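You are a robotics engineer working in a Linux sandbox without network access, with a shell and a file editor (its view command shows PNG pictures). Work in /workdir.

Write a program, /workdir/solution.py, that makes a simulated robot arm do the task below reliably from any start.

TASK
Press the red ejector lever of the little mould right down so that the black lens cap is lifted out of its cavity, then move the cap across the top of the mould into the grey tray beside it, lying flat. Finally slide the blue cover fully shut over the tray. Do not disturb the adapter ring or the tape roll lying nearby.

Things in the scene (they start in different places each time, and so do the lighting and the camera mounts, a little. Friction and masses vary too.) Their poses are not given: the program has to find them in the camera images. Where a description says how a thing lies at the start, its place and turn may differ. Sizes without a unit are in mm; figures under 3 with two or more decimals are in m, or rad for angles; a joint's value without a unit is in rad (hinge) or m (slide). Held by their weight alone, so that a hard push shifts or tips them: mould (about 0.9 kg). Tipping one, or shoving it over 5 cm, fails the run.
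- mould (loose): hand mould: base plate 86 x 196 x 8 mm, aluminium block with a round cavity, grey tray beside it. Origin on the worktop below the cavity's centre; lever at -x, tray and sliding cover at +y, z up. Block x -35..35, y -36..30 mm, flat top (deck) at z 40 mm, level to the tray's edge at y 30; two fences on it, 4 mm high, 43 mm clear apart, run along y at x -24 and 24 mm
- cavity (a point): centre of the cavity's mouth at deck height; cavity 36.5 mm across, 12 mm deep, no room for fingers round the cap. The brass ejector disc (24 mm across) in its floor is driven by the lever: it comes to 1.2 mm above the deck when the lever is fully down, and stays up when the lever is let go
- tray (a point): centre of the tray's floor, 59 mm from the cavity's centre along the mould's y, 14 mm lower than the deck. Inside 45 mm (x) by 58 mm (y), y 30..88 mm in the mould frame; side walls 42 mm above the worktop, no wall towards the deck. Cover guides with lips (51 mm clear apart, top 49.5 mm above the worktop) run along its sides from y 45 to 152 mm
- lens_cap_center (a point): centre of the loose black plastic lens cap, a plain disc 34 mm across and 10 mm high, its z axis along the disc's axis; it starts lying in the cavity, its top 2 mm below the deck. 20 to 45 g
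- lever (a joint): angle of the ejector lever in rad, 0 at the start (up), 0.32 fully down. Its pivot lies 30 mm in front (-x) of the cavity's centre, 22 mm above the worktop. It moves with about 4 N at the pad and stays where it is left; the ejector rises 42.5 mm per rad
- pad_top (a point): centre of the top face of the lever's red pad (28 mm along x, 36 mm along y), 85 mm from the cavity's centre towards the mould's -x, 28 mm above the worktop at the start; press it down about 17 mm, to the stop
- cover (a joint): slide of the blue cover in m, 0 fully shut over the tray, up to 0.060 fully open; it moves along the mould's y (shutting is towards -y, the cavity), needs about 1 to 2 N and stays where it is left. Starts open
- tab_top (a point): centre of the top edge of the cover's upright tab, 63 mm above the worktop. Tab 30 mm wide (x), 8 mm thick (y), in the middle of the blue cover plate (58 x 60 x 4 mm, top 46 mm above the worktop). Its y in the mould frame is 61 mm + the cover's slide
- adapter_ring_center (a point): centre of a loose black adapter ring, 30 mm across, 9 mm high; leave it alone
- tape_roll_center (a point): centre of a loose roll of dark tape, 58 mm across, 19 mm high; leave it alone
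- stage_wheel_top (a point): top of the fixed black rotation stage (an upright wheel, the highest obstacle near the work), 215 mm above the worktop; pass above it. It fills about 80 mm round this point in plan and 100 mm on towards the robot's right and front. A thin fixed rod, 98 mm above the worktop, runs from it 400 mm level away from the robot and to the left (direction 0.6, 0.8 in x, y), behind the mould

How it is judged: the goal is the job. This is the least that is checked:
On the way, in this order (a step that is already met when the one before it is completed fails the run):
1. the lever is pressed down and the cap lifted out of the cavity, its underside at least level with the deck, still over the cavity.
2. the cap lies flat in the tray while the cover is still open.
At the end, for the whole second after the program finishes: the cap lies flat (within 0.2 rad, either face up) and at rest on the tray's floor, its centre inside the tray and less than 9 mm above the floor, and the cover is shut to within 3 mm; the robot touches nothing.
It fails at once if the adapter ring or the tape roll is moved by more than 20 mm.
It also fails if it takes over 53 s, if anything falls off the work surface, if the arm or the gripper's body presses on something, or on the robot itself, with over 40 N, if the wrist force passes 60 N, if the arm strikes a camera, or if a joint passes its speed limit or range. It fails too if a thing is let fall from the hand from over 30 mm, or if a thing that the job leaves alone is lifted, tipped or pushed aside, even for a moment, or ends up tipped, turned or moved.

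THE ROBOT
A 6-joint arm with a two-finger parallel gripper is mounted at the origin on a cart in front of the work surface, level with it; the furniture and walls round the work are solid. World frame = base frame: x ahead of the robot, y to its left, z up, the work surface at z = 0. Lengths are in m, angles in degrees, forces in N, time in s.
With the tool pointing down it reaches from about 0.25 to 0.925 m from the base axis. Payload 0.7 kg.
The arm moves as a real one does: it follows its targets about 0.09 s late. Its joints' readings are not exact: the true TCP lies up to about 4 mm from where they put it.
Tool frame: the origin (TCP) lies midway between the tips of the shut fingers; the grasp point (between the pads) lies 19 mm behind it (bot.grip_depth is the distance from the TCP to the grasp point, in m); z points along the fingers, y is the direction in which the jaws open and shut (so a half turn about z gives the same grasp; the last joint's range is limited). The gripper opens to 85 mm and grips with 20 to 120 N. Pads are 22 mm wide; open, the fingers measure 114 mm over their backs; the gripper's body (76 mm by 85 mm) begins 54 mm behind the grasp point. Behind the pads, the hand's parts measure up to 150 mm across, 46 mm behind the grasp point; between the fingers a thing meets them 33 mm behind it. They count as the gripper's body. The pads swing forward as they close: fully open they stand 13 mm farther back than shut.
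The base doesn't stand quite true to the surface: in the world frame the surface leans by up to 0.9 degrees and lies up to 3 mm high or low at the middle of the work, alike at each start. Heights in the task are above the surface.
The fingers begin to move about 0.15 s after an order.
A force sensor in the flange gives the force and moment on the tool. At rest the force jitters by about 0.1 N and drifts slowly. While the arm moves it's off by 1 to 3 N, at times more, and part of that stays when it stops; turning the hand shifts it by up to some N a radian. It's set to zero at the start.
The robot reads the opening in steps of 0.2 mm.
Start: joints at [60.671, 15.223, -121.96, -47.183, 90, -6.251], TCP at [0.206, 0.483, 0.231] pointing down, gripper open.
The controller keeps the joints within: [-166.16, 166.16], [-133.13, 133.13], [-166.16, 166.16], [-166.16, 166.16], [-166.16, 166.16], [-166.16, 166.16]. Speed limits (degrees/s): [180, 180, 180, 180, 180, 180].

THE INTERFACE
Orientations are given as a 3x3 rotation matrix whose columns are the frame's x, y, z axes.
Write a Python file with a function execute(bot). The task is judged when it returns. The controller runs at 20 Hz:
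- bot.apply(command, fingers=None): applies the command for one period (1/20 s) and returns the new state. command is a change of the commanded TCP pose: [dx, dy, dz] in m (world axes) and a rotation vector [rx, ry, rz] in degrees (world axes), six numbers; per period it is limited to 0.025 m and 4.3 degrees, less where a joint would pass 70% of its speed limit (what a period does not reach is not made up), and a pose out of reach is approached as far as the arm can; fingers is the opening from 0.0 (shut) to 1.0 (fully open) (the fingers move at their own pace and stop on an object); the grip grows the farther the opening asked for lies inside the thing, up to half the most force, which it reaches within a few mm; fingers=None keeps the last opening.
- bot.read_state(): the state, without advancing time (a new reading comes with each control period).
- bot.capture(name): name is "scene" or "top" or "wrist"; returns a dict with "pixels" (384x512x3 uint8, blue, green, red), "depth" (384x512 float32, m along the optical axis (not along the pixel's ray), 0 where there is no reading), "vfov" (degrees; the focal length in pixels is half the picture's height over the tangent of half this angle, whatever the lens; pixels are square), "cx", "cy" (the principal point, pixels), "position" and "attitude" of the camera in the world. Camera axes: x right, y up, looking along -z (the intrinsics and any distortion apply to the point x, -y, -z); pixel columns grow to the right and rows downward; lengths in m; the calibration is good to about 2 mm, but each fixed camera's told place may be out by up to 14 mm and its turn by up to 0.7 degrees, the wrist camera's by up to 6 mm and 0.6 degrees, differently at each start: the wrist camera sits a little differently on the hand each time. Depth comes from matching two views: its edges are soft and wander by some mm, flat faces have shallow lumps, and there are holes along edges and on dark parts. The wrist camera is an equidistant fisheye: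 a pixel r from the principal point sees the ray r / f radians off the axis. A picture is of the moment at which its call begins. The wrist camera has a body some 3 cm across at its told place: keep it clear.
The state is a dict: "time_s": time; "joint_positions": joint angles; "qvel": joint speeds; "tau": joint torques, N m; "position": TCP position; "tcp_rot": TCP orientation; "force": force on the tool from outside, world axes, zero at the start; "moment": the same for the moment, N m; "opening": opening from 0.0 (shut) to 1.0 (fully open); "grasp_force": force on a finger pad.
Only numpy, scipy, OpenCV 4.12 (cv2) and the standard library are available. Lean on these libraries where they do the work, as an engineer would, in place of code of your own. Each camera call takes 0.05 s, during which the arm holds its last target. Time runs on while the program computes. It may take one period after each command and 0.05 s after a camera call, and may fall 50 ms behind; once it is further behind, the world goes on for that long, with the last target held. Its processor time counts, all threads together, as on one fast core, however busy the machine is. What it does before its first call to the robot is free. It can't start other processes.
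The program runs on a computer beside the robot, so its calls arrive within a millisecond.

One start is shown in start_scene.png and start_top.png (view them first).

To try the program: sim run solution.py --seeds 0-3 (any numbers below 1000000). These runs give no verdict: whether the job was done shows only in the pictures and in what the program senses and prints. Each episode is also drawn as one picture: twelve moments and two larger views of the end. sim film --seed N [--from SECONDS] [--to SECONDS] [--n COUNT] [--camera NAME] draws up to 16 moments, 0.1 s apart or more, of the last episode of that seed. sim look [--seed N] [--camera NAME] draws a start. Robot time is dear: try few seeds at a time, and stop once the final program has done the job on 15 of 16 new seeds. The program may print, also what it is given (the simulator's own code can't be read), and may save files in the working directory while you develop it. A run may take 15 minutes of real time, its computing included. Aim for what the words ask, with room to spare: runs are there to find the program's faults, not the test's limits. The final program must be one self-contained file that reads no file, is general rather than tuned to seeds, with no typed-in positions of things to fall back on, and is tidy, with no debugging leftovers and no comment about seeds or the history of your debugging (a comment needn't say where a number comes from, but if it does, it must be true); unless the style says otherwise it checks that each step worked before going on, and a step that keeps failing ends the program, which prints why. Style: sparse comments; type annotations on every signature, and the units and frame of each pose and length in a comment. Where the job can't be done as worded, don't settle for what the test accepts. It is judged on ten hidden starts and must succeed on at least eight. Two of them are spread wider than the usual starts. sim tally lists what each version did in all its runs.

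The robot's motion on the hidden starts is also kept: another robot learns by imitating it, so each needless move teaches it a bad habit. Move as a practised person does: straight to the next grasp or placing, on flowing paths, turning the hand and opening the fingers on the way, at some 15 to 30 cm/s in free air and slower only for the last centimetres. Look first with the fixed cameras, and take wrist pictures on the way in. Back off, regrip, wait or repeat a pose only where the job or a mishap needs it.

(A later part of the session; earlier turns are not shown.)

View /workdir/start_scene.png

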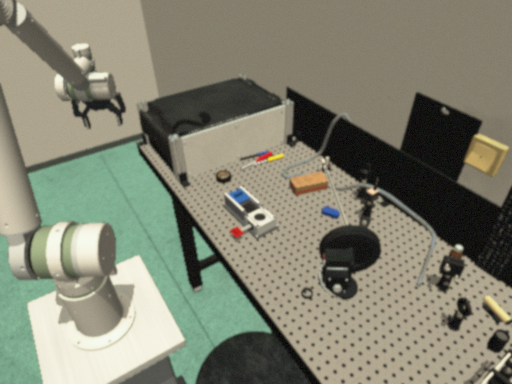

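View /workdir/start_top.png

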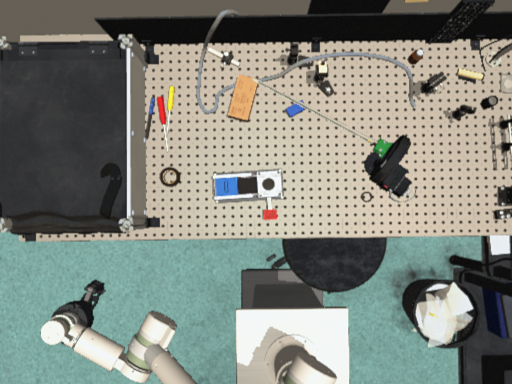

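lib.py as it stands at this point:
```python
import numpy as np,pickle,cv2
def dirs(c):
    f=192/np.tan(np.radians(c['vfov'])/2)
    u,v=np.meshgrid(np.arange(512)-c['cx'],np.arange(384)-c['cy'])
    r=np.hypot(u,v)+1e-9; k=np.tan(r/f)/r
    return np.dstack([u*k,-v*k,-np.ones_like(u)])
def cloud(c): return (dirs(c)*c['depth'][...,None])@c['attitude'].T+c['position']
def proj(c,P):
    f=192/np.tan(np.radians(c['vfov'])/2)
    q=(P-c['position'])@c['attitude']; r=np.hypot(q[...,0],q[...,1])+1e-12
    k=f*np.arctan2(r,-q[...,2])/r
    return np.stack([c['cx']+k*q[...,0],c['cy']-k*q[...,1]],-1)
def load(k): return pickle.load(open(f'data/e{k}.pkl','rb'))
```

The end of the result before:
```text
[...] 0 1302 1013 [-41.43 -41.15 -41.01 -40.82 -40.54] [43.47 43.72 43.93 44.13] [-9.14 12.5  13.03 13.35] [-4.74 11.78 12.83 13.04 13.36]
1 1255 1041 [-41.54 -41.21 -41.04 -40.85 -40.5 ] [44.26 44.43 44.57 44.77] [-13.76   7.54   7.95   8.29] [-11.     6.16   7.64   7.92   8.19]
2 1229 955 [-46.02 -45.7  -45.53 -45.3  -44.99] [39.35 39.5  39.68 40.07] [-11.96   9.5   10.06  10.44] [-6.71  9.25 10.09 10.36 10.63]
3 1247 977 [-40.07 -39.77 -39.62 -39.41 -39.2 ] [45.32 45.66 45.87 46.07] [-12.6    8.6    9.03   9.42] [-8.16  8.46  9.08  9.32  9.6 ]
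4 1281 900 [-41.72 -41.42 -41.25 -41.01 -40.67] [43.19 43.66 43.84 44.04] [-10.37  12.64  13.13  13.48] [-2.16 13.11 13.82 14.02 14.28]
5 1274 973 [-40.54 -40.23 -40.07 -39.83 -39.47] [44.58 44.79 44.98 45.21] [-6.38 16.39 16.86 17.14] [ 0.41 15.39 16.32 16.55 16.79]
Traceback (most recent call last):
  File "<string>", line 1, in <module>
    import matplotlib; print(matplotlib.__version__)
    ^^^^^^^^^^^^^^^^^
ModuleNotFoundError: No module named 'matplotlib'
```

```bash
cd /workdir; cat > solution.py <<'E'
"""Eject the lens cap from the hand mould, move it into the tray and shut the cover.

Lengths are in m, angles in rad, forces in N and times in s.
World frame: the robot's base. Tool frame: origin at the TCP, z along the fingers, jaws along y.
Mould frame: origin on the worktop below the cavity, lever at -x, tray at +y, z up.
"""
from __future__ import annotations

from dataclasses import dataclass
from functools import lru_cache
from typing import Any, Iterator, Sequence

import cv2
import numpy as np
from scipy.integrate import cumulative_trapezoid
from scipy.interpolate import BPoly
from scipy.spatial.transform import Rotation

Array = np.ndarray
Point = Sequence[float]

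# The mould: m, mould frame.
PAD = np.array([-0.085, 0.0, 0.028])
DECK_Z = 0.040
CAP_WIDTH = 0.034
CAP_HEIGHT = 0.010
CAVITY_RADIUS = 0.01825
TRAY_Y = (0.030, 0.088)
TRAY_FLOOR_Z = 0.026
COVER_Z = 0.046
COVER_EDGE_Y = 0.031  # leading edge of the shut cover
TAB_BACK_Y = 0.065  # rear face of the shut cover's tab
COVER_TRAVEL = 0.060

# TCP places: m, mould frame.
VIEW_POINT = (-0.088, 0.030, 0.150)
PRESS_X = -0.090
STOP_Z = 0.0121  # with the fingers' inner edge on the lowered pad
GRASP_Z = 0.0445
CARRY_Z = 0.048
RELEASE_Y = 0.053  # keeps the far finger clear of the open cover
RELEASE_Z = 0.042  # the fingers round the cap are too long for the tray, so they stay above the deck
TAB_Z = 0.053

# The hand: m, tool frame.
FULL_OPENING = 0.085
PAD_HALF_WIDTH = 0.011
WIDE_OPENING = 0.048
GRIP_OPENING = 0.031
RELEASE_OPENING = 0.040

PERIOD = 0.05  # s
ACCELERATION = 0.6  # m/s^2
FREE_SPEED = 0.28  # m/s
PRESS_SPEED = 0.035  # m/s
CREEP_SPEED = 0.010  # m/s
SLIDE_SPEED = 0.10  # m/s
MAP_STEP = 0.0005  # m per cell of a plan view
TRIES = 3


class StepFailed(Exception):
    """A step of the job could not be done."""


@dataclass
class Mould:
    """Pose of the mould in the world frame: origin in m, yaw in rad."""

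    origin: Array
    yaw: float

    @property
    def axes(self) -> Array:
        c, s = np.cos(self.yaw), np.sin(self.yaw)
        return np.array([[c, -s, 0.0], [s, c, 0.0], [0.0, 0.0, 1.0]])

    def world(self, points: Point | Array) -> Array:
        """Mould frame to world frame, m."""
        return np.asarray(points) @ self.axes.T + self.origin

    def local(self, points: Array) -> Array:
        """World frame to mould frame, m."""
        return (points - self.origin) @ self.axes


@lru_cache(maxsize=None)
def fisheye_rays(shape: tuple[int, int], focal: float, cx: float, cy: float) -> Array:
    """Each pixel's ray in the camera frame, scaled to unit depth."""
    u, v = np.meshgrid(np.arange(shape[1]) - cx, np.arange(shape[0]) - cy)
    radius = np.maximum(np.hypot(u, v), 1e-6)
    scale = np.tan(radius / focal) / radius
    return np.dstack([u * scale, -v * scale, -np.ones(shape)])


class View:
    """One picture; `shift` (m, world frame) corrects the camera's told place."""

    def __init__(self, shot: dict[str, Any], fisheye: bool, shift: Point | Array = (0.0, 0.0, 0.0)) -> None:
        self.pixels, self.depth, self.attitude = shot["pixels"], shot["depth"], shot["attitude"]
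        self.position = shot["position"] + np.asarray(shift)
        self.centre = (float(shot["cx"]), float(shot["cy"]))
        self.focal = float(self.depth.shape[0] / 2 / np.tan(np.radians(shot["vfov"]) / 2))
        self.fisheye = fisheye

    def cloud(self) -> Array:
        """A fisheye picture's depth readings as points: m, world frame."""
        seen = self.depth > 0
        rays = fisheye_rays(self.depth.shape, self.focal, *self.centre)[seen]
        return (rays * self.depth[seen, None]) @ self.attitude.T + self.position

    def colours(self, points: Array) -> Array:
        """The colours seen at a grid of points (m, world frame)."""
        x, y, z = np.moveaxis((points - self.position) @ self.attitude, -1, 0)
        radius = np.maximum(np.hypot(x, y), 1e-9)
        scale = self.focal * (np.arctan2(radius, -z) / radius if self.fisheye else -1 / z)
        u, v = self.centre[0] + scale * x, self.centre[1] - scale * y
        return cv2.remap(self.pixels, u.astype(np.float32), v.astype(np.float32), cv2.INTER_LINEAR,
                         borderMode=cv2.BORDER_REPLICATE).astype(np.float32)

    def plan(self, mould: Mould, centre: Point | Array, half: tuple[float, float],
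             step: float = MAP_STEP) -> tuple[Array, Array]:
        """Plan view of a level rectangle: its colours and its cells' places (m, mould frame)."""
        x, y = np.meshgrid(*(np.arange(-h, h + step / 2, step) for h in half), indexing="ij")
        cells = np.dstack([x, y, np.zeros_like(x)]) + np.asarray(centre)
        return self.colours(mould.world(cells)), cells


def is_red(colours: Array) -> Array:
    blue, green, red = np.moveaxis(colours, -1, 0)
    return red > 1.75 * np.maximum(blue, green) + 8


def is_blue(colours: Array) -> Array:
    blue, green, red = np.moveaxis(colours, -1, 0)
    return (blue > 1.6 * red + 8) & (blue > 1.1 * green)


def blobs(mask: Array, cells: Array, step: float, area: tuple[float, float]) -> list[Array]:
    """Centres (m, frame of `cells`) of the regions whose hulls' areas lie within `area` (m^2)."""
    outlines, _ = cv2.findContours(mask.astype(np.uint8), cv2.RETR_EXTERNAL, cv2.CHAIN_APPROX_SIMPLE)
    moments = [cv2.moments(cv2.convexHull(outline)) for outline in outlines]
    return [cells[0, 0] + np.array([m["m01"], m["m10"], 0.0]) / m["m00"] * step
            for m in moments if area[0] < m["m00"] * step ** 2 < area[1]]


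def within(points: Array, centre: Point | Array, inner: float, outer: float) -> Array:
    """The points whose distance from `centre` in plan lies between two radii (m, one frame)."""
    distance = np.hypot(points[:, 0] - centre[0], points[:, 1] - centre[1])
    return points[(distance >= inner) & (distance < outer)]


def likeness(view: View, mould: Mould) -> float:
    """How well a pose explains the pad, the open cover, the cap and the deck, up to 3."""
    pad, _ = view.plan(mould, PAD, (0.010, 0.014), 0.002)
    cover, _ = view.plan(mould, (0.0, 0.121, COVER_Z), (0.018, 0.022), 0.002)
    block, cells = view.plan(mould, (0.0, 0.0, DECK_Z), (0.028, 0.028), 0.002)
    radius = np.hypot(cells[..., 0], cells[..., 1])
    contrast = 1 - block[radius < 0.012].mean() / (block[radius > 0.023].mean() + 1)
    return float(is_red(pad).mean() + is_blue(cover).mean() + contrast)


def find_mould(view: View) -> Mould | None:
    """Rough pose from a fixed camera: the red and blue patches that best make up a mould."""
    step = 0.003
    colours, cells = view.plan(Mould(np.zeros(3), 0.0), (0.55, 0.0, 0.037), (0.35, 0.55), step)
    span = np.array([0.0, 0.121, COVER_Z]) - PAD  # pad to open cover: m, mould frame
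    poses = []
    for pad in blobs(is_red(colours), cells, step, (4e-4, 2e-3)):
        for cover in blobs(is_blue(colours), cells, step, (1e-3, 5e-3)):
            dx, dy, _ = cover - pad
            if abs(np.hypot(dx, dy) - np.hypot(*span[:2])) < 0.025:
                pose = Mould(np.zeros(3), float(np.arctan2(dy, dx) - np.arctan2(span[1], span[0])))
                pose.origin[:2] = ((pad + cover) / 2 - pose.world(PAD + span / 2))[:2]
                poses.append(pose)
    best = max(poses, key=lambda pose: likeness(view, pose), default=None)
    return best if best is not None and likeness(view, best) > 1.6 else None


def find_disc(view: View, mould: Mould, guess: Point | Array, radius: float, reach: float) -> Array | None:
    """Centre of a dark disc on the bright deck, within `reach` of `guess` (m, mould frame)."""
    band = 0.003
    n = round((radius + band) / MAP_STEP)
    offset = np.hypot(*np.mgrid[-n:n + 1, -n:n + 1]) * MAP_STEP - radius
    outside, inside = (offset > 0) & (offset < band), (offset < 0) & (offset > -band)
    kernel = (outside / outside.sum() - inside / inside.sum()).astype(np.float32)
    colours, cells = view.plan(mould, guess, (reach + n * MAP_STEP,) * 2)
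    contrast = cv2.matchTemplate(np.log(colours.mean(axis=2) + 5), kernel, cv2.TM_CCORR)
    _, best, _, (column, row) = cv2.minMaxLoc(contrast)
    return cells[row + n, column + n] if best > 0.3 else None


def refine_mould(view: View, rough: Mould) -> Mould | None:
    """Exact pose from a wrist picture of the raised pad and the filled cavity."""
    points = rough.local(view.cloud()[::3])
    heights = within(points, (0.0, 0.0), 0.0, 0.07)[:, 2]
    if len(heights) < 500:
        return None
    worktop = np.median(heights[heights < np.percentile(heights, 10) + 0.006])
    mould = Mould(rough.world((0.0, 0.0, worktop)), rough.yaw)
    colours, cells = view.plan(mould, PAD, (0.06, 0.06), 0.001)
    red = cv2.morphologyEx(is_red(colours).astype(np.uint8), cv2.MORPH_CLOSE, np.ones((5, 5), np.uint8))
    pads = blobs(red, cells, 0.001, (7e-4, 1.3e-3))
    if len(pads) != 1:
        return None
    cavity = find_disc(view, mould, pads[0] - PAD + (0.0, 0.0, DECK_Z), CAVITY_RADIUS - 0.0005, 0.015)
    if cavity is None:
        return None
    dx, dy, _ = cavity - pads[0]
    if abs(np.hypot(dx, dy) + PAD[0]) > 0.005:
        return None
    deck = np.median(within(points, cavity, 0.021, 0.028)[:, 2])
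    return Mould(rough.world((cavity[0], cavity[1], deck - DECK_Z)), rough.yaw + float(np.arctan2(dy, dx)))


def cap_rise(view: View, mould: Mould) -> float:
    """Height (m) of the cap's top over the deck, at the cavity."""
    points = mould.local(view.cloud()[::2])
    points = points[points[:, 2] < DECK_Z + 0.018]
    top, deck = within(points, (0.0, 0.0), 0.0, 0.012), within(points, (0.0, 0.0), 0.022, 0.028)
    deck = deck[np.abs(deck[:, 0]) < 0.018]
    if min(len(top), len(deck)) < 30:
        return 0.0
    return float(np.median(top[:, 2]) - np.median(deck[:, 2]))


def cap_lies_in_tray(view: View, mould: Mould) -> bool:
    """Whether the tray holds a level face at the height of a cap lying on its floor."""
    points = mould.local(view.cloud())
    x, y, z = points.T
    inside = points[(np.abs(x) < 0.019) & (y > TRAY_Y[0] + 0.003) & (y < TRAY_Y[1] - 0.003)
                    & (z > TRAY_FLOOR_Z + 0.004) & (z < TAB_Z)]
    if len(inside) < 200:
        return False
    centre = np.median(inside, axis=0)
    face = within(inside, centre, 0.0, 0.012)
    if len(face) < 100:
        return False
    plane = np.linalg.lstsq(np.c_[face[:, :2] - centre[:2], np.ones(len(face))], face[:, 2], rcond=None)[0]
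    print("tray", centre, plane, len(face))
    return bool(np.hypot(*plane[:2]) < 0.2 and abs(plane[2] - TRAY_FLOOR_Z - CAP_HEIGHT) < 0.004)


def cover_slide(view: View, mould: Mould) -> float | None:
    """How far (m) the cover stands open, from its leading edge."""
    colours, cells = view.plan(mould, (0.010, 0.065, COVER_Z), (0.008, 0.05))
    covered = np.flatnonzero(is_blue(colours).mean(axis=0) > 0.4)
    return float(cells[0, covered[0], 1] - COVER_EDGE_Y) if len(covered) > 10 else None


def camera_offset(view: View, state: dict[str, Any]) -> Array:
    """Correction (m, tool frame) that puts the open finger pads where they really are."""
    points = (view.cloud() - state["position"]) @ state["tcp_rot"]
    x, y, z = points.T
    pads = points[(np.abs(x) < 0.025) & (np.abs(y) < 0.065) & (z > -0.042) & (z < -0.024)]
    left, right = pads[pads[:, 1] < 0, 1], pads[pads[:, 1] > 0, 1]
    if min(len(left), len(right)) < 100:
        raise StepFailed("the wrist camera does not see the fingers")
    middle = (np.percentile(left, 70) + np.percentile(right, 15)) / 2
    return np.array([PAD_HALF_WIDTH - np.percentile(pads[:, 0], 85), -middle, 0.0])


class Arm:
    """Keeps the commanded TCP pose (m, world frame) and moves it along smooth curves."""

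    def __init__(self, bot: Any) -> None:
        self.bot = bot
        self.state = bot.read_state()
        self.target = self.state["position"].copy()
        self.attitude = Rotation.from_matrix(self.state["tcp_rot"])
        self.velocity = np.zeros(3)  # m/s, world frame
        self.opening = FULL_OPENING  # m, as ordered
        self.camera_offset = np.zeros(3)  # m, tool frame

    @property
    def position(self) -> Array:
        return self.state["position"]

    @property
    def gap(self) -> float:
        """Measured opening, m."""
        return float(self.state["opening"] * FULL_OPENING)

    def step(self, target: Array, attitude: Rotation | None = None) -> None:
        """One period towards a TCP place (m, world frame)."""
        attitude = self.attitude if attitude is None else attitude
        turn = (attitude * self.attitude.inv()).as_rotvec(degrees=True)
        self.state = self.bot.apply(np.r_[target - self.target, turn], self.opening / FULL_OPENING)
        self.velocity = (target - self.target) / PERIOD
        self.target, self.attitude = target, attitude

    def look(self) -> View:
        shift = self.state["tcp_rot"] @ self.camera_offset
        return View(self.bot.capture("wrist"), True, shift)

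    def curve(self, controls: Array, speed: float, end_speed: float = 0.0,
              attitude: Rotation | None = None) -> Iterator[float]:
        """Follows the Bezier curve with these control points (m, world frame; speeds in m/s).

        Yields the share of the way done after each period.
        """
        start_speed = float(np.linalg.norm(self.velocity))
        lead = [self.target + 0.2 * self.velocity] if start_speed > 0.02 else []
        bezier = BPoly(np.vstack([self.target, *lead, controls])[:, None], [0, 1])
        u = np.linspace(0, 1, 200)
        path, tangent, bend = bezier(u), bezier(u, 1), bezier(u, 2)
        rate = np.linalg.norm(tangent, axis=1) + 1e-9
        way = cumulative_trapezoid(rate, u, initial=0)
        curvature = np.linalg.norm(np.cross(tangent, bend), axis=1) / rate ** 3
        limit = np.minimum(max(speed, start_speed) ** 2, 2 * ACCELERATION / (curvature + 1e-6))
        limit[[0, -1]] = max(start_speed, 0.005) ** 2, max(end_speed, 0.005) ** 2
        speeds = np.sqrt((limit + 2 * ACCELERATION * np.abs(way[:, None] - way)).min(axis=1))
        times = np.r_[0, np.cumsum(2 * np.diff(way) / (speeds[1:] + speeds[:-1]))]
        start = self.attitude
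        turn = np.zeros(3) if attitude is None else (attitude * start.inv()).as_rotvec()
        duration = max(times[-1], np.linalg.norm(turn) / 0.9)
        for share in np.linspace(0, 1, max(2, round(duration / PERIOD)) + 1)[1:]:
            time = share * times[-1]
            place = np.array([np.interp(time, times, axis) for axis in path.T])
            self.step(place, Rotation.from_rotvec(turn * share ** 2 * (3 - 2 * share)) * start)
            yield float(np.interp(time, times, way) / way[-1])
        self.velocity = tangent[-1] / rate[-1] * end_speed

    def move(self, controls: Array, speed: float, end_speed: float = 0.0, attitude: Rotation | None = None) -> None:
        """Runs `curve` to its end."""
        for _ in self.curve(controls, speed, end_speed, attitude):
            pass

    def set_fingers(self, opening: float, place: Array, periods: int) -> None:
        """Orders an opening (m) and meanwhile trims the TCP on to `place` (m, world frame)."""
        self.opening = opening
        for k in range(periods):
            self.step(self.target + (0.4 * (place - self.position) if 1 < k < 5 else 0.0))


def hand_attitude(mould: Mould) -> Rotation:
    """Fingers down, jaws along the mould's y, camera on the side away from the lever."""
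    return Rotation.from_matrix(mould.axes @ np.diag([1.0, -1.0, -1.0]))


def survey(arm: Arm) -> Mould:
    for _ in range(TRIES):
        for name in ("top", "scene"):
            mould = find_mould(View(arm.bot.capture(name), False))
            if mould is not None:
                return mould
    raise StepFailed("the fixed cameras do not show the mould")


def approach(arm: Arm, rough: Mould) -> Mould:
    """Swings in over the lever, shutting the fingers, and locates the mould on the way."""
    arm.opening = 0.0
    view_point = rough.world(VIEW_POINT)
    swing = view_point + 0.3 * (arm.target - view_point)
    swing[2] = max(arm.target[2], view_point[2])
    arm.move(np.array([swing, view_point]), FREE_SPEED, 0.14, hand_attitude(rough))
    for _ in range(TRIES):
        mould = refine_mould(arm.look(), rough)
        if mould is not None:
            return mould
        arm.move(arm.target[None] + (0.0, 0.0, 0.03), FREE_SPEED)
    raise StepFailed("the wrist camera does not show the lever and the cavity")


def press_lever(arm: Arm, mould: Mould) -> float | None:
    """Presses the pad to its stop; returns the TCP's height there (m, mould frame)."""
    arm.opening = 0.0
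    arm.move(mould.world([(PRESS_X, 0.0, 0.075), (PRESS_X, 0.0, PAD[2] + 0.006)]), 0.2, PRESS_SPEED,
             hand_attitude(mould))
    forces = []
    while mould.local(arm.target)[2] > STOP_Z - 0.008:
        speed = PRESS_SPEED if mould.local(arm.target)[2] > STOP_Z + 0.007 else CREEP_SPEED
        arm.step(arm.target - (0.0, 0.0, speed * PERIOD))
        forces.append(arm.state["force"][2])
        if speed == CREEP_SPEED and len(forces) > 12 and forces[-1] > np.median(forces[-8:-2]) + 2.0:
            return float(mould.local(arm.position)[2])
    return None


def eject(arm: Arm, mould: Mould) -> Array:
    """Raises the cap and moves over it; returns its centre (m, mould frame)."""
    for _ in range(TRIES):
        stop = press_lever(arm, mould)
        print("stop", stop)
        if stop is not None:
            mould.origin[2] += stop - STOP_Z
            arm.camera_offset[2] -= stop - STOP_Z
        arm.velocity = np.zeros(3)
        for share in arm.curve(mould.world([(PRESS_X, 0.0, 0.085), (-0.05, 0.0, 0.095), (-0.018, 0.0, 0.083)]),
                               FREE_SPEED, 0.12):
            if share > 0.2:
                arm.opening = WIDE_OPENING
        view = arm.look()
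        cap = find_disc(view, mould, (0.0, 0.0, DECK_Z + 0.0062), CAP_WIDTH / 2 + 0.001, 0.010)
        print("cap", cap, cap_rise(view, mould))
        if cap is not None and cap_rise(view, mould) > CAP_HEIGHT - 0.002:
            return cap
    raise StepFailed("the lever does not lift the cap out of the cavity")


def pick_cap(arm: Arm, mould: Mould, cap: Array) -> None:
    """Pinches the raised cap, whose centre is given in m in the mould frame."""
    place = mould.world((cap[0], cap[1], GRASP_Z))
    arm.move(np.array([place + (0.0, 0.0, 0.025), place]), 0.15)
    arm.set_fingers(GRIP_OPENING, place, 8)
    print("grip", arm.gap, arm.state["grasp_force"], mould.local(arm.position))
    if abs(arm.gap - CAP_WIDTH) > 0.002:
        raise StepFailed("the fingers do not get hold of the cap")


def place_cap(arm: Arm, mould: Mould, cap: Array) -> float | None:
    place = mould.world((0.0, RELEASE_Y, RELEASE_Z))
    arm.move(mould.world([(cap[0], cap[1], CARRY_Z + 0.003), (0.0, RELEASE_Y, CARRY_Z + 0.003),
                          (0.0, RELEASE_Y, RELEASE_Z)]), 0.15)
    arm.set_fingers(RELEASE_OPENING, place, 7)
    print("release", arm.gap, mould.local(arm.position))
    arm.move(mould.world([(0.0, RELEASE_Y, 0.075), (0.0, 0.085, 0.076)]), 0.2, 0.12)
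    view = arm.look()
    if not cap_lies_in_tray(view, mould):
        raise StepFailed("the cap does not lie flat in the tray")
    return cover_slide(view, mould)


def shut_cover(arm: Arm, mould: Mould, slide: float) -> None:
    shut_y = TAB_BACK_Y - RELEASE_OPENING / 2
    behind = shut_y + slide + 0.007
    arm.move(mould.world([(0.0, behind + 0.004, 0.074), (0.0, behind + 0.004, TAB_Z), (0.0, behind - 0.004, TAB_Z)]), 0.15, 0.05)
    arm.move(mould.world([(0.0, shut_y + 0.004, TAB_Z)]), SLIDE_SPEED, 0.015)
    while mould.local(arm.target)[1] > shut_y - 0.003:
        arm.step(arm.target - mould.axes[:, 1] * 0.015 * PERIOD)
    arm.velocity = np.zeros(3)
    arm.move(mould.world([(0.0, shut_y + 0.006, TAB_Z), (0.0, shut_y + 0.006, 0.09)]), 0.2)
    print("slide", slide, cover_slide(arm.look(), mould))


def execute(bot: Any) -> None:
    arm = Arm(bot)
    try:
        rough = survey(arm)
        arm.camera_offset = camera_offset(arm.look(), arm.state)
        mould = approach(arm, rough)
        print(rough, mould, arm.camera_offset)
        cap = eject(arm, mould)
        pick_cap(arm, mould, cap)
        slide = place_cap(arm, mould, cap)
        shut_cover(arm, mould, slide)
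    except StepFailed as reason:
        print(f"Stopped: {reason}.")
E
cat > t1.py <<'E'
from lib import load
import solution as S, numpy as np, pickle, time
np.set_printoptions(precision=2,suppress=True,linewidth=200)
for k in range(6):
    d=pickle.load(open(f'data/g{k}.pkl','rb'))
    for n in('top','scene'):
        t=time.process_time(); v=S.View(d[n],False); m=S.find_mould(v); t=time.process_time()-t
        print(k,n,m and (m.origin*1000,round(np.degrees(m.yaw),1),round(S.likeness(v,m),2)),round(t,3))
for k in range(3):
    shots,log=load(k); r=S.find_mould(S.View(shots[0],False))
    off=S.camera_offset(S.View(shots[1],True),shots[1]['state']); print(off*1000,r.origin*1000,np.degrees(r.yaw))
    for c in shots[2:]:
        t=time.process_time(); v=S.View(c,True,c['state']['tcp_rot']@off)
        if c['tag'] in('cap','tray'):
            print(c['tag'],S.find_disc(v,M,(0,0,.04),.0178,.01)*1000,S.cap_rise(v,M),S.cover_slide(v,M),S.cap_lies_in_tray(v,M),round(time.process_time()-t,3));continue
        m=S.refine_mould(v,r); t=time.process_time()-t
        if c['tag']=='high':M=m
        print('  ',c['tag'],r.local(c['state']['position'])*1000,m and (m.origin*1000,round(np.degrees(m.yaw),2),S.cover_slide(v,m)),round(t,3))
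E
OMP_NUM_THREADS=1 python3 t1.py
```

```text
0 top (array([508.73, 102.14,   0.  ]), np.float64(2.4), 2.73) 0.038
0 scene (array([504.41, 109.77,   0.  ]), np.float64(2.3), 2.6) 0.017
1 top (array([534.06, 112.34,   0.  ]), np.float64(-16.0), 2.75) 0.017
1 scene None 0.015
2 top (array([595.15, 112.48,   0.  ]), np.float64(15.3), 2.73) 0.016
2 scene (array([610.12,  92.18,   0.  ]), np.float64(13.3), 2.48) 0.016
3 top (array([596.95,  84.81,   0.  ]), np.float64(-20.3), 2.75) 0.017
3 scene (array([598.36,  92.75,   0.  ]), np.float64(-17.6), 2.3) 0.017
4 top (array([478.36,  95.9 ,   0.  ]), np.float64(-17.2), 2.72) 0.015
4 scene (array([482.4 ,  96.68,   0.  ]), np.float64(-13.6), 2.44) 0.015
5 top (array([576.58,  73.86,   0.  ]), np.float64(-10.8), 2.73) 0.014
5 scene (array([576.04,  68.84,   0.  ]), np.float64(-8.5), 2.61) 0.012
[-1.77 -1.23  0.  ] [508.73 102.14   0.  ] 2.362745839232565
   mv [-128.14   88.57  164.03] (array([505.84, 121.16,   3.4 ]), np.float64(3.73), 0.05300000000000006) 0.034
   mv [-103.41   32.94  148.98] (array([506.27, 121.04,   3.7 ]), np.float64(3.72), 0.05350000000000006) 0.041
   high [-84.36   2.94 140.54] (array([505.87, 121.47,   3.95]), np.float64(4.07), 0.05300000000000006) 0.032
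   mv [-79.02   3.22 116.49] (array([505.88, 121.42,   4.05]), np.float64(4.07), 0.05250000000000006) 0.032
   low [-84.13   2.9   69.69] (array([506.13, 120.89,   4.13]), np.float64(3.73), 0.05300000000000006) 0.031
tray [-0.    0.08  0.05] [ 0.03 -0.97  0.05] 157
cap [ 1.5 -1.5 40. ] -0.0014228999117549823 0.05200000000000006 False 0.054
tray [-0.01  0.08  0.04] [ 0.13 -2.35  0.04] 168
tray [ 1.5 -0.5 40. ] -0.0014086268074325337 0.05300000000000006 False 0.055
[0.97 3.1  0.  ] [595.15 112.48   0.  ] 15.25575774379561
   mv [-128.96  102.38  162.15] (array([603.24, 103.75,   0.72]), np.float64(18.3), 0.05250000000000006) 0.019
   mv [-101.01   38.28  149.28] (array([603.13, 103.02,   0.92]), np.float64(18.32), 0.05300000000000006) 0.019
   high [-82.89   2.09 140.67] (array([603.72, 102.87,   1.  ]), np.float64(18.3), 0.05300000000000006) 0.02
   mv [-78.89   1.29 115.94] (array([603.4 , 102.78,   1.19]), np.float64(18.32), 0.05250000000000006) 0.024
   low [-82.89   2.09  69.59] (array([603.61, 102.87,   1.26]), np.float64(18.32), 0.05250000000000006) 0.022
tray [-0.    0.08  0.05] [ 0.02 -0.71  0.05] 182
cap [ 1. -1. 40.] -0.0014956113620357009 0.05200000000000006 False 0.04
tray [0.   0.08 0.04] [-0.05  3.26  0.04] 180
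tray [ 1.  0. 40.] -0.0014041178209640015 0.05250000000000006 False 0.039
[ 3.26 -1.65  0.  ] [534.06 112.34   0.  ] -16.048342446812924
   mv [-158.52   58.21  164.08] (array([519.58, 108.09,  -0.85]), np.float64(-15.71), 0.06100000000000007) 0.018
   mv [-114.94   19.12  148.75] (array([519.54, 108.74,  -1.07]), np.float64(-15.71), 0.059000000000000066) 0.018
   high [-86.17  -0.23 140.6 ] (array([519.41, 109.16,  -1.21]), np.float64(-15.71), 0.059000000000000066) 0.019
   mv [-81.53   1.97 116.47] (array([519.43, 109.6 ,  -1.05]), np.float64(-15.37), 0.058500000000000066) 0.019
   low [-85.97  -0.19  69.68] (array([519.51, 109.77,  -0.59]), np.float64(-13.98), 0.058000000000000065) 0.019
cap [ 0.   0.5 40. ] -0.0016188754278001483 0.05950000000000007 False 0.034
tray [ 0.   0.5 40. ] -0.0015630063441366832 0.06000000000000007 False 0.035
```

```bash
cd /workdir; python3 - <<'E'
s=open('solution.py').read()
a=s.index('# TCP places'); b=s.index('PERIOD = ')
s=s[:a]+'''# TCP places: m, mould frame.
VIEW_POINT = (-0.088, 0.030, 0.150)
PRESS_X = -0.090
STOP_Z = 0.0121  # with the fingers' inner edge on the lowered pad
SWEEP_Z = 0.044
TAB_Z = 0.053

# The hand: m, tool frame.
PAD_HALF_WIDTH = 0.011
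FINGER_THICKNESS = 0.0145

'''+s[b:]
s=s.replace("SLIDE_SPEED = 0.10","SLIDE_SPEED = 0.14")
s=s.replace("        self.opening = FULL_OPENING  # m, as ordered\n","")
s=s.replace("self.opening / FULL_OPENING)","0.0)")
a=s.index('    @property\n    def gap'); b=s.index('    def step')
s=s[:a]+s[b:]
a=s.index('    def set_fingers'); b=s.index('def hand_attitude')
s=s[:a]+'\n'+s[b:]
s=s.replace("    arm.opening = 0.0\n","")
a=s.index('def eject')
s=s[:a]+'''def eject(arm: Arm, mould: Mould) -> None:
    """Raises the cap and brings the fingertips down behind it."""
    behind = -CAVITY_RADIUS - FINGER_THICKNESS - 0.006
    for _ in range(TRIES):
        stop = press_lever(arm, mould)
        print("stop", stop)
        if stop is not None:
            mould.origin[2] += stop - STOP_Z
            arm.camera_offset[2] -= stop - STOP_Z
        arm.velocity = np.zeros(3)
        arm.move(mould.world([(PRESS_X, 0.0, 0.075), (-0.04, behind, 0.085), (0.0, behind - 0.004, 0.070), (0.0, behind, SWEEP_Z)]),
                 FREE_SPEED)
        view = arm.look()
        print("cap", cap_rise(view, mould))
        if cap_rise(view, mould) > CAP_HEIGHT - 0.002:
            return
        break
    raise StepFailed("the lever does not lift the cap out of the cavity")


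def sweep_cap(arm: Arm, mould: Mould, slide: float) -> None:
    arm.move(mould.world([(0.0, TRAY_Y[0] + 0.008 - FINGER_THICKNESS, SWEEP_Z)]), SLIDE_SPEED, SLIDE_SPEED)
    behind = TAB_BACK_Y + slide + FINGER_THICKNESS + 0.006
    arm.move(mould.world([(0.0, 0.06, 0.085), (0.0, behind, 0.085), (0.0, behind + 0.004, 0.080), (0.0, behind, TAB_Z)]), FREE_SPEED)
    view = arm.look()
    if not cap_lies_in_tray(view, mould):
        raise StepFailed("the cap does not lie flat in the tray")


def shut_cover(arm: Arm, mould: Mould) -> None:
    shut_y = TAB_BACK_Y + FINGER_THICKNESS
    arm.move(mould.world([(0.0, shut_y + 0.004, TAB_Z)]), SLIDE_SPEED, 0.015)
    while mould.local(arm.target)[1] > shut_y - 0.003:
        arm.step(arm.target - mould.axes[:, 1] * 0.015 * PERIOD)
    arm.velocity = np.zeros(3)
    arm.move(mould.world([(0.0, shut_y + 0.006, TAB_Z), (0.0, shut_y + 0.006, 0.09)]), 0.2)
    print("slide", cover_slide(arm.look(), mould))


def execute(bot: Any) -> None:
    arm = Arm(bot)
    try:
        rough = survey(arm)
        arm.camera_offset = camera_offset(arm.look(), arm.state)
        mould, slide = approach(arm, rough)
        print(rough, mould, slide, arm.camera_offset)
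        global DBG; DBG = mould
        eject(arm, mould)
        sweep_cap(arm, mould, slide)
        shut_cover(arm, mould)
    except StepFailed as reason:
        print(f"Stopped: {reason}.")
'''
s=s.replace('''        mould = refine_mould(arm.look(), rough)
        if mould is not None:
            return mould
''','''        view = arm.look()
        mould = refine_mould(view, rough)
        if mould is not None:
            return mould, cover_slide(view, mould)
''')
open('solution.py','w').write(s)
E
cat > harness.py <<'E'
import pickle, os, sys, time, numpy as np
sys.path.insert(0,'/workdir')
import solution as S
class W:
    def __init__(s,b): s.b=b; s.log=[]; s.shots=[]; s.P=b.read_state()['position'].copy(); s.grip_depth=b.grip_depth
    def read_state(s): return s.b.read_state()
    def apply(s,c,fingers=None):
        st=s.b.apply(c,fingers); s.P=s.P+np.asarray(c[:3]); s.log.append((s.P,st)); return st
    def capture(s,n):
        st=s.b.read_state(); c=s.b.capture(n); s.shots.append(dict(c,state=st,tag=n)); return c
def execute(bot):
    w=W(bot); got={}
    rm=S.refine_mould
    def spy(v,r):
        m=rm(v,r); got['m']=m or got.get('m'); return m
    S.refine_mould=spy
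    co=S.camera_offset
    def spy2(*a):
        got['off']=co(*a); return got['off']
    S.camera_offset=spy2
    try: S.execute(w)
    finally:
        m=got.get('m'); name='r%d'%(abs(w.shots[0]['position'][0])*1e6%100000)
        print(name)
        pickle.dump((w.shots,w.log,m and (m.origin,m.yaw),got.get('off')),open(f'data/{name}.pkl','wb'))
E
cat > show.py <<'E'
import pickle,sys,numpy as np,solution as S,cv2
np.set_printoptions(precision=1,suppress=True,linewidth=200,floatmode='fixed')
shots,log,m,off=pickle.load(open(f'data/{sys.argv[1]}.pkl','rb')); M=S.Mould(*m)
t0,t1=map(float,sys.argv[2:4]); pp=None
for P,s in log:
    v=0 if pp is None else np.linalg.norm(s['position']-pp['position'])/(s['time_s']-pp['time_s']); pp=s
    if t0<=s['time_s']<=t1: print('%.2f'%s['time_s'],M.local(P)*1000,M.local(s['position'])*1000,'%.0f'%(v*1000),s['force']@M.axes)
E
sim run harness.py --seeds 0-1
```

```text
seed 0: ran (9.7 s)
  peaks (forces smoothed over 0.04 s; joint_speed as a share of its limit): {'wrist_N': 9.1, 'joint_speed': 0.23}
  printed:
    Mould(origin=array([0.59694506, 0.08481197, 0.        ]), yaw=-0.35480872235852234) Mould(origin=array([0.58889777, 0.0892679 , 0.00129463]), yaw=-0.3195292487649307) 0.058000000000000065 [ 0.00188193 -0.0029582   0.        ]
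    stop 0.011084631696614042
    cap 0.011880097354225447
    tray [-0.00063673  0.05691593  0.03633904] [-0.01569511  0.01419995  0.03658166] 1337
    slide 0.0005000000000000143
    r52999
seed 1: ran (9.65 s)
  peaks (forces smoothed over 0.04 s; joint_speed as a share of its limit): {'wrist_N': 9.02, 'joint_speed': 0.26}
  printed:
    Mould(origin=array([0.59515034, 0.1124773 , 0.        ]), yaw=0.2662632025158549) Mould(origin=array([0.60318987, 0.10300872, 0.00100067]), yaw=0.31978347097517035) 0.05300000000000006 [0.00096933 0.00309664 0.        ]
    stop 0.010535737479041973
    cap 0.011948350474747516
    tray [0.00154651 0.05447397 0.03679504] [-0.01710753 -0.00652265  0.0369467 ] 1413
    slide -0.000999999999999987
    r42828
seed 0 drawn, picture: /workdir/pics/film_11_0.png
seed 1 drawn, picture: /workdir/pics/film_11_1.png
2 run
```

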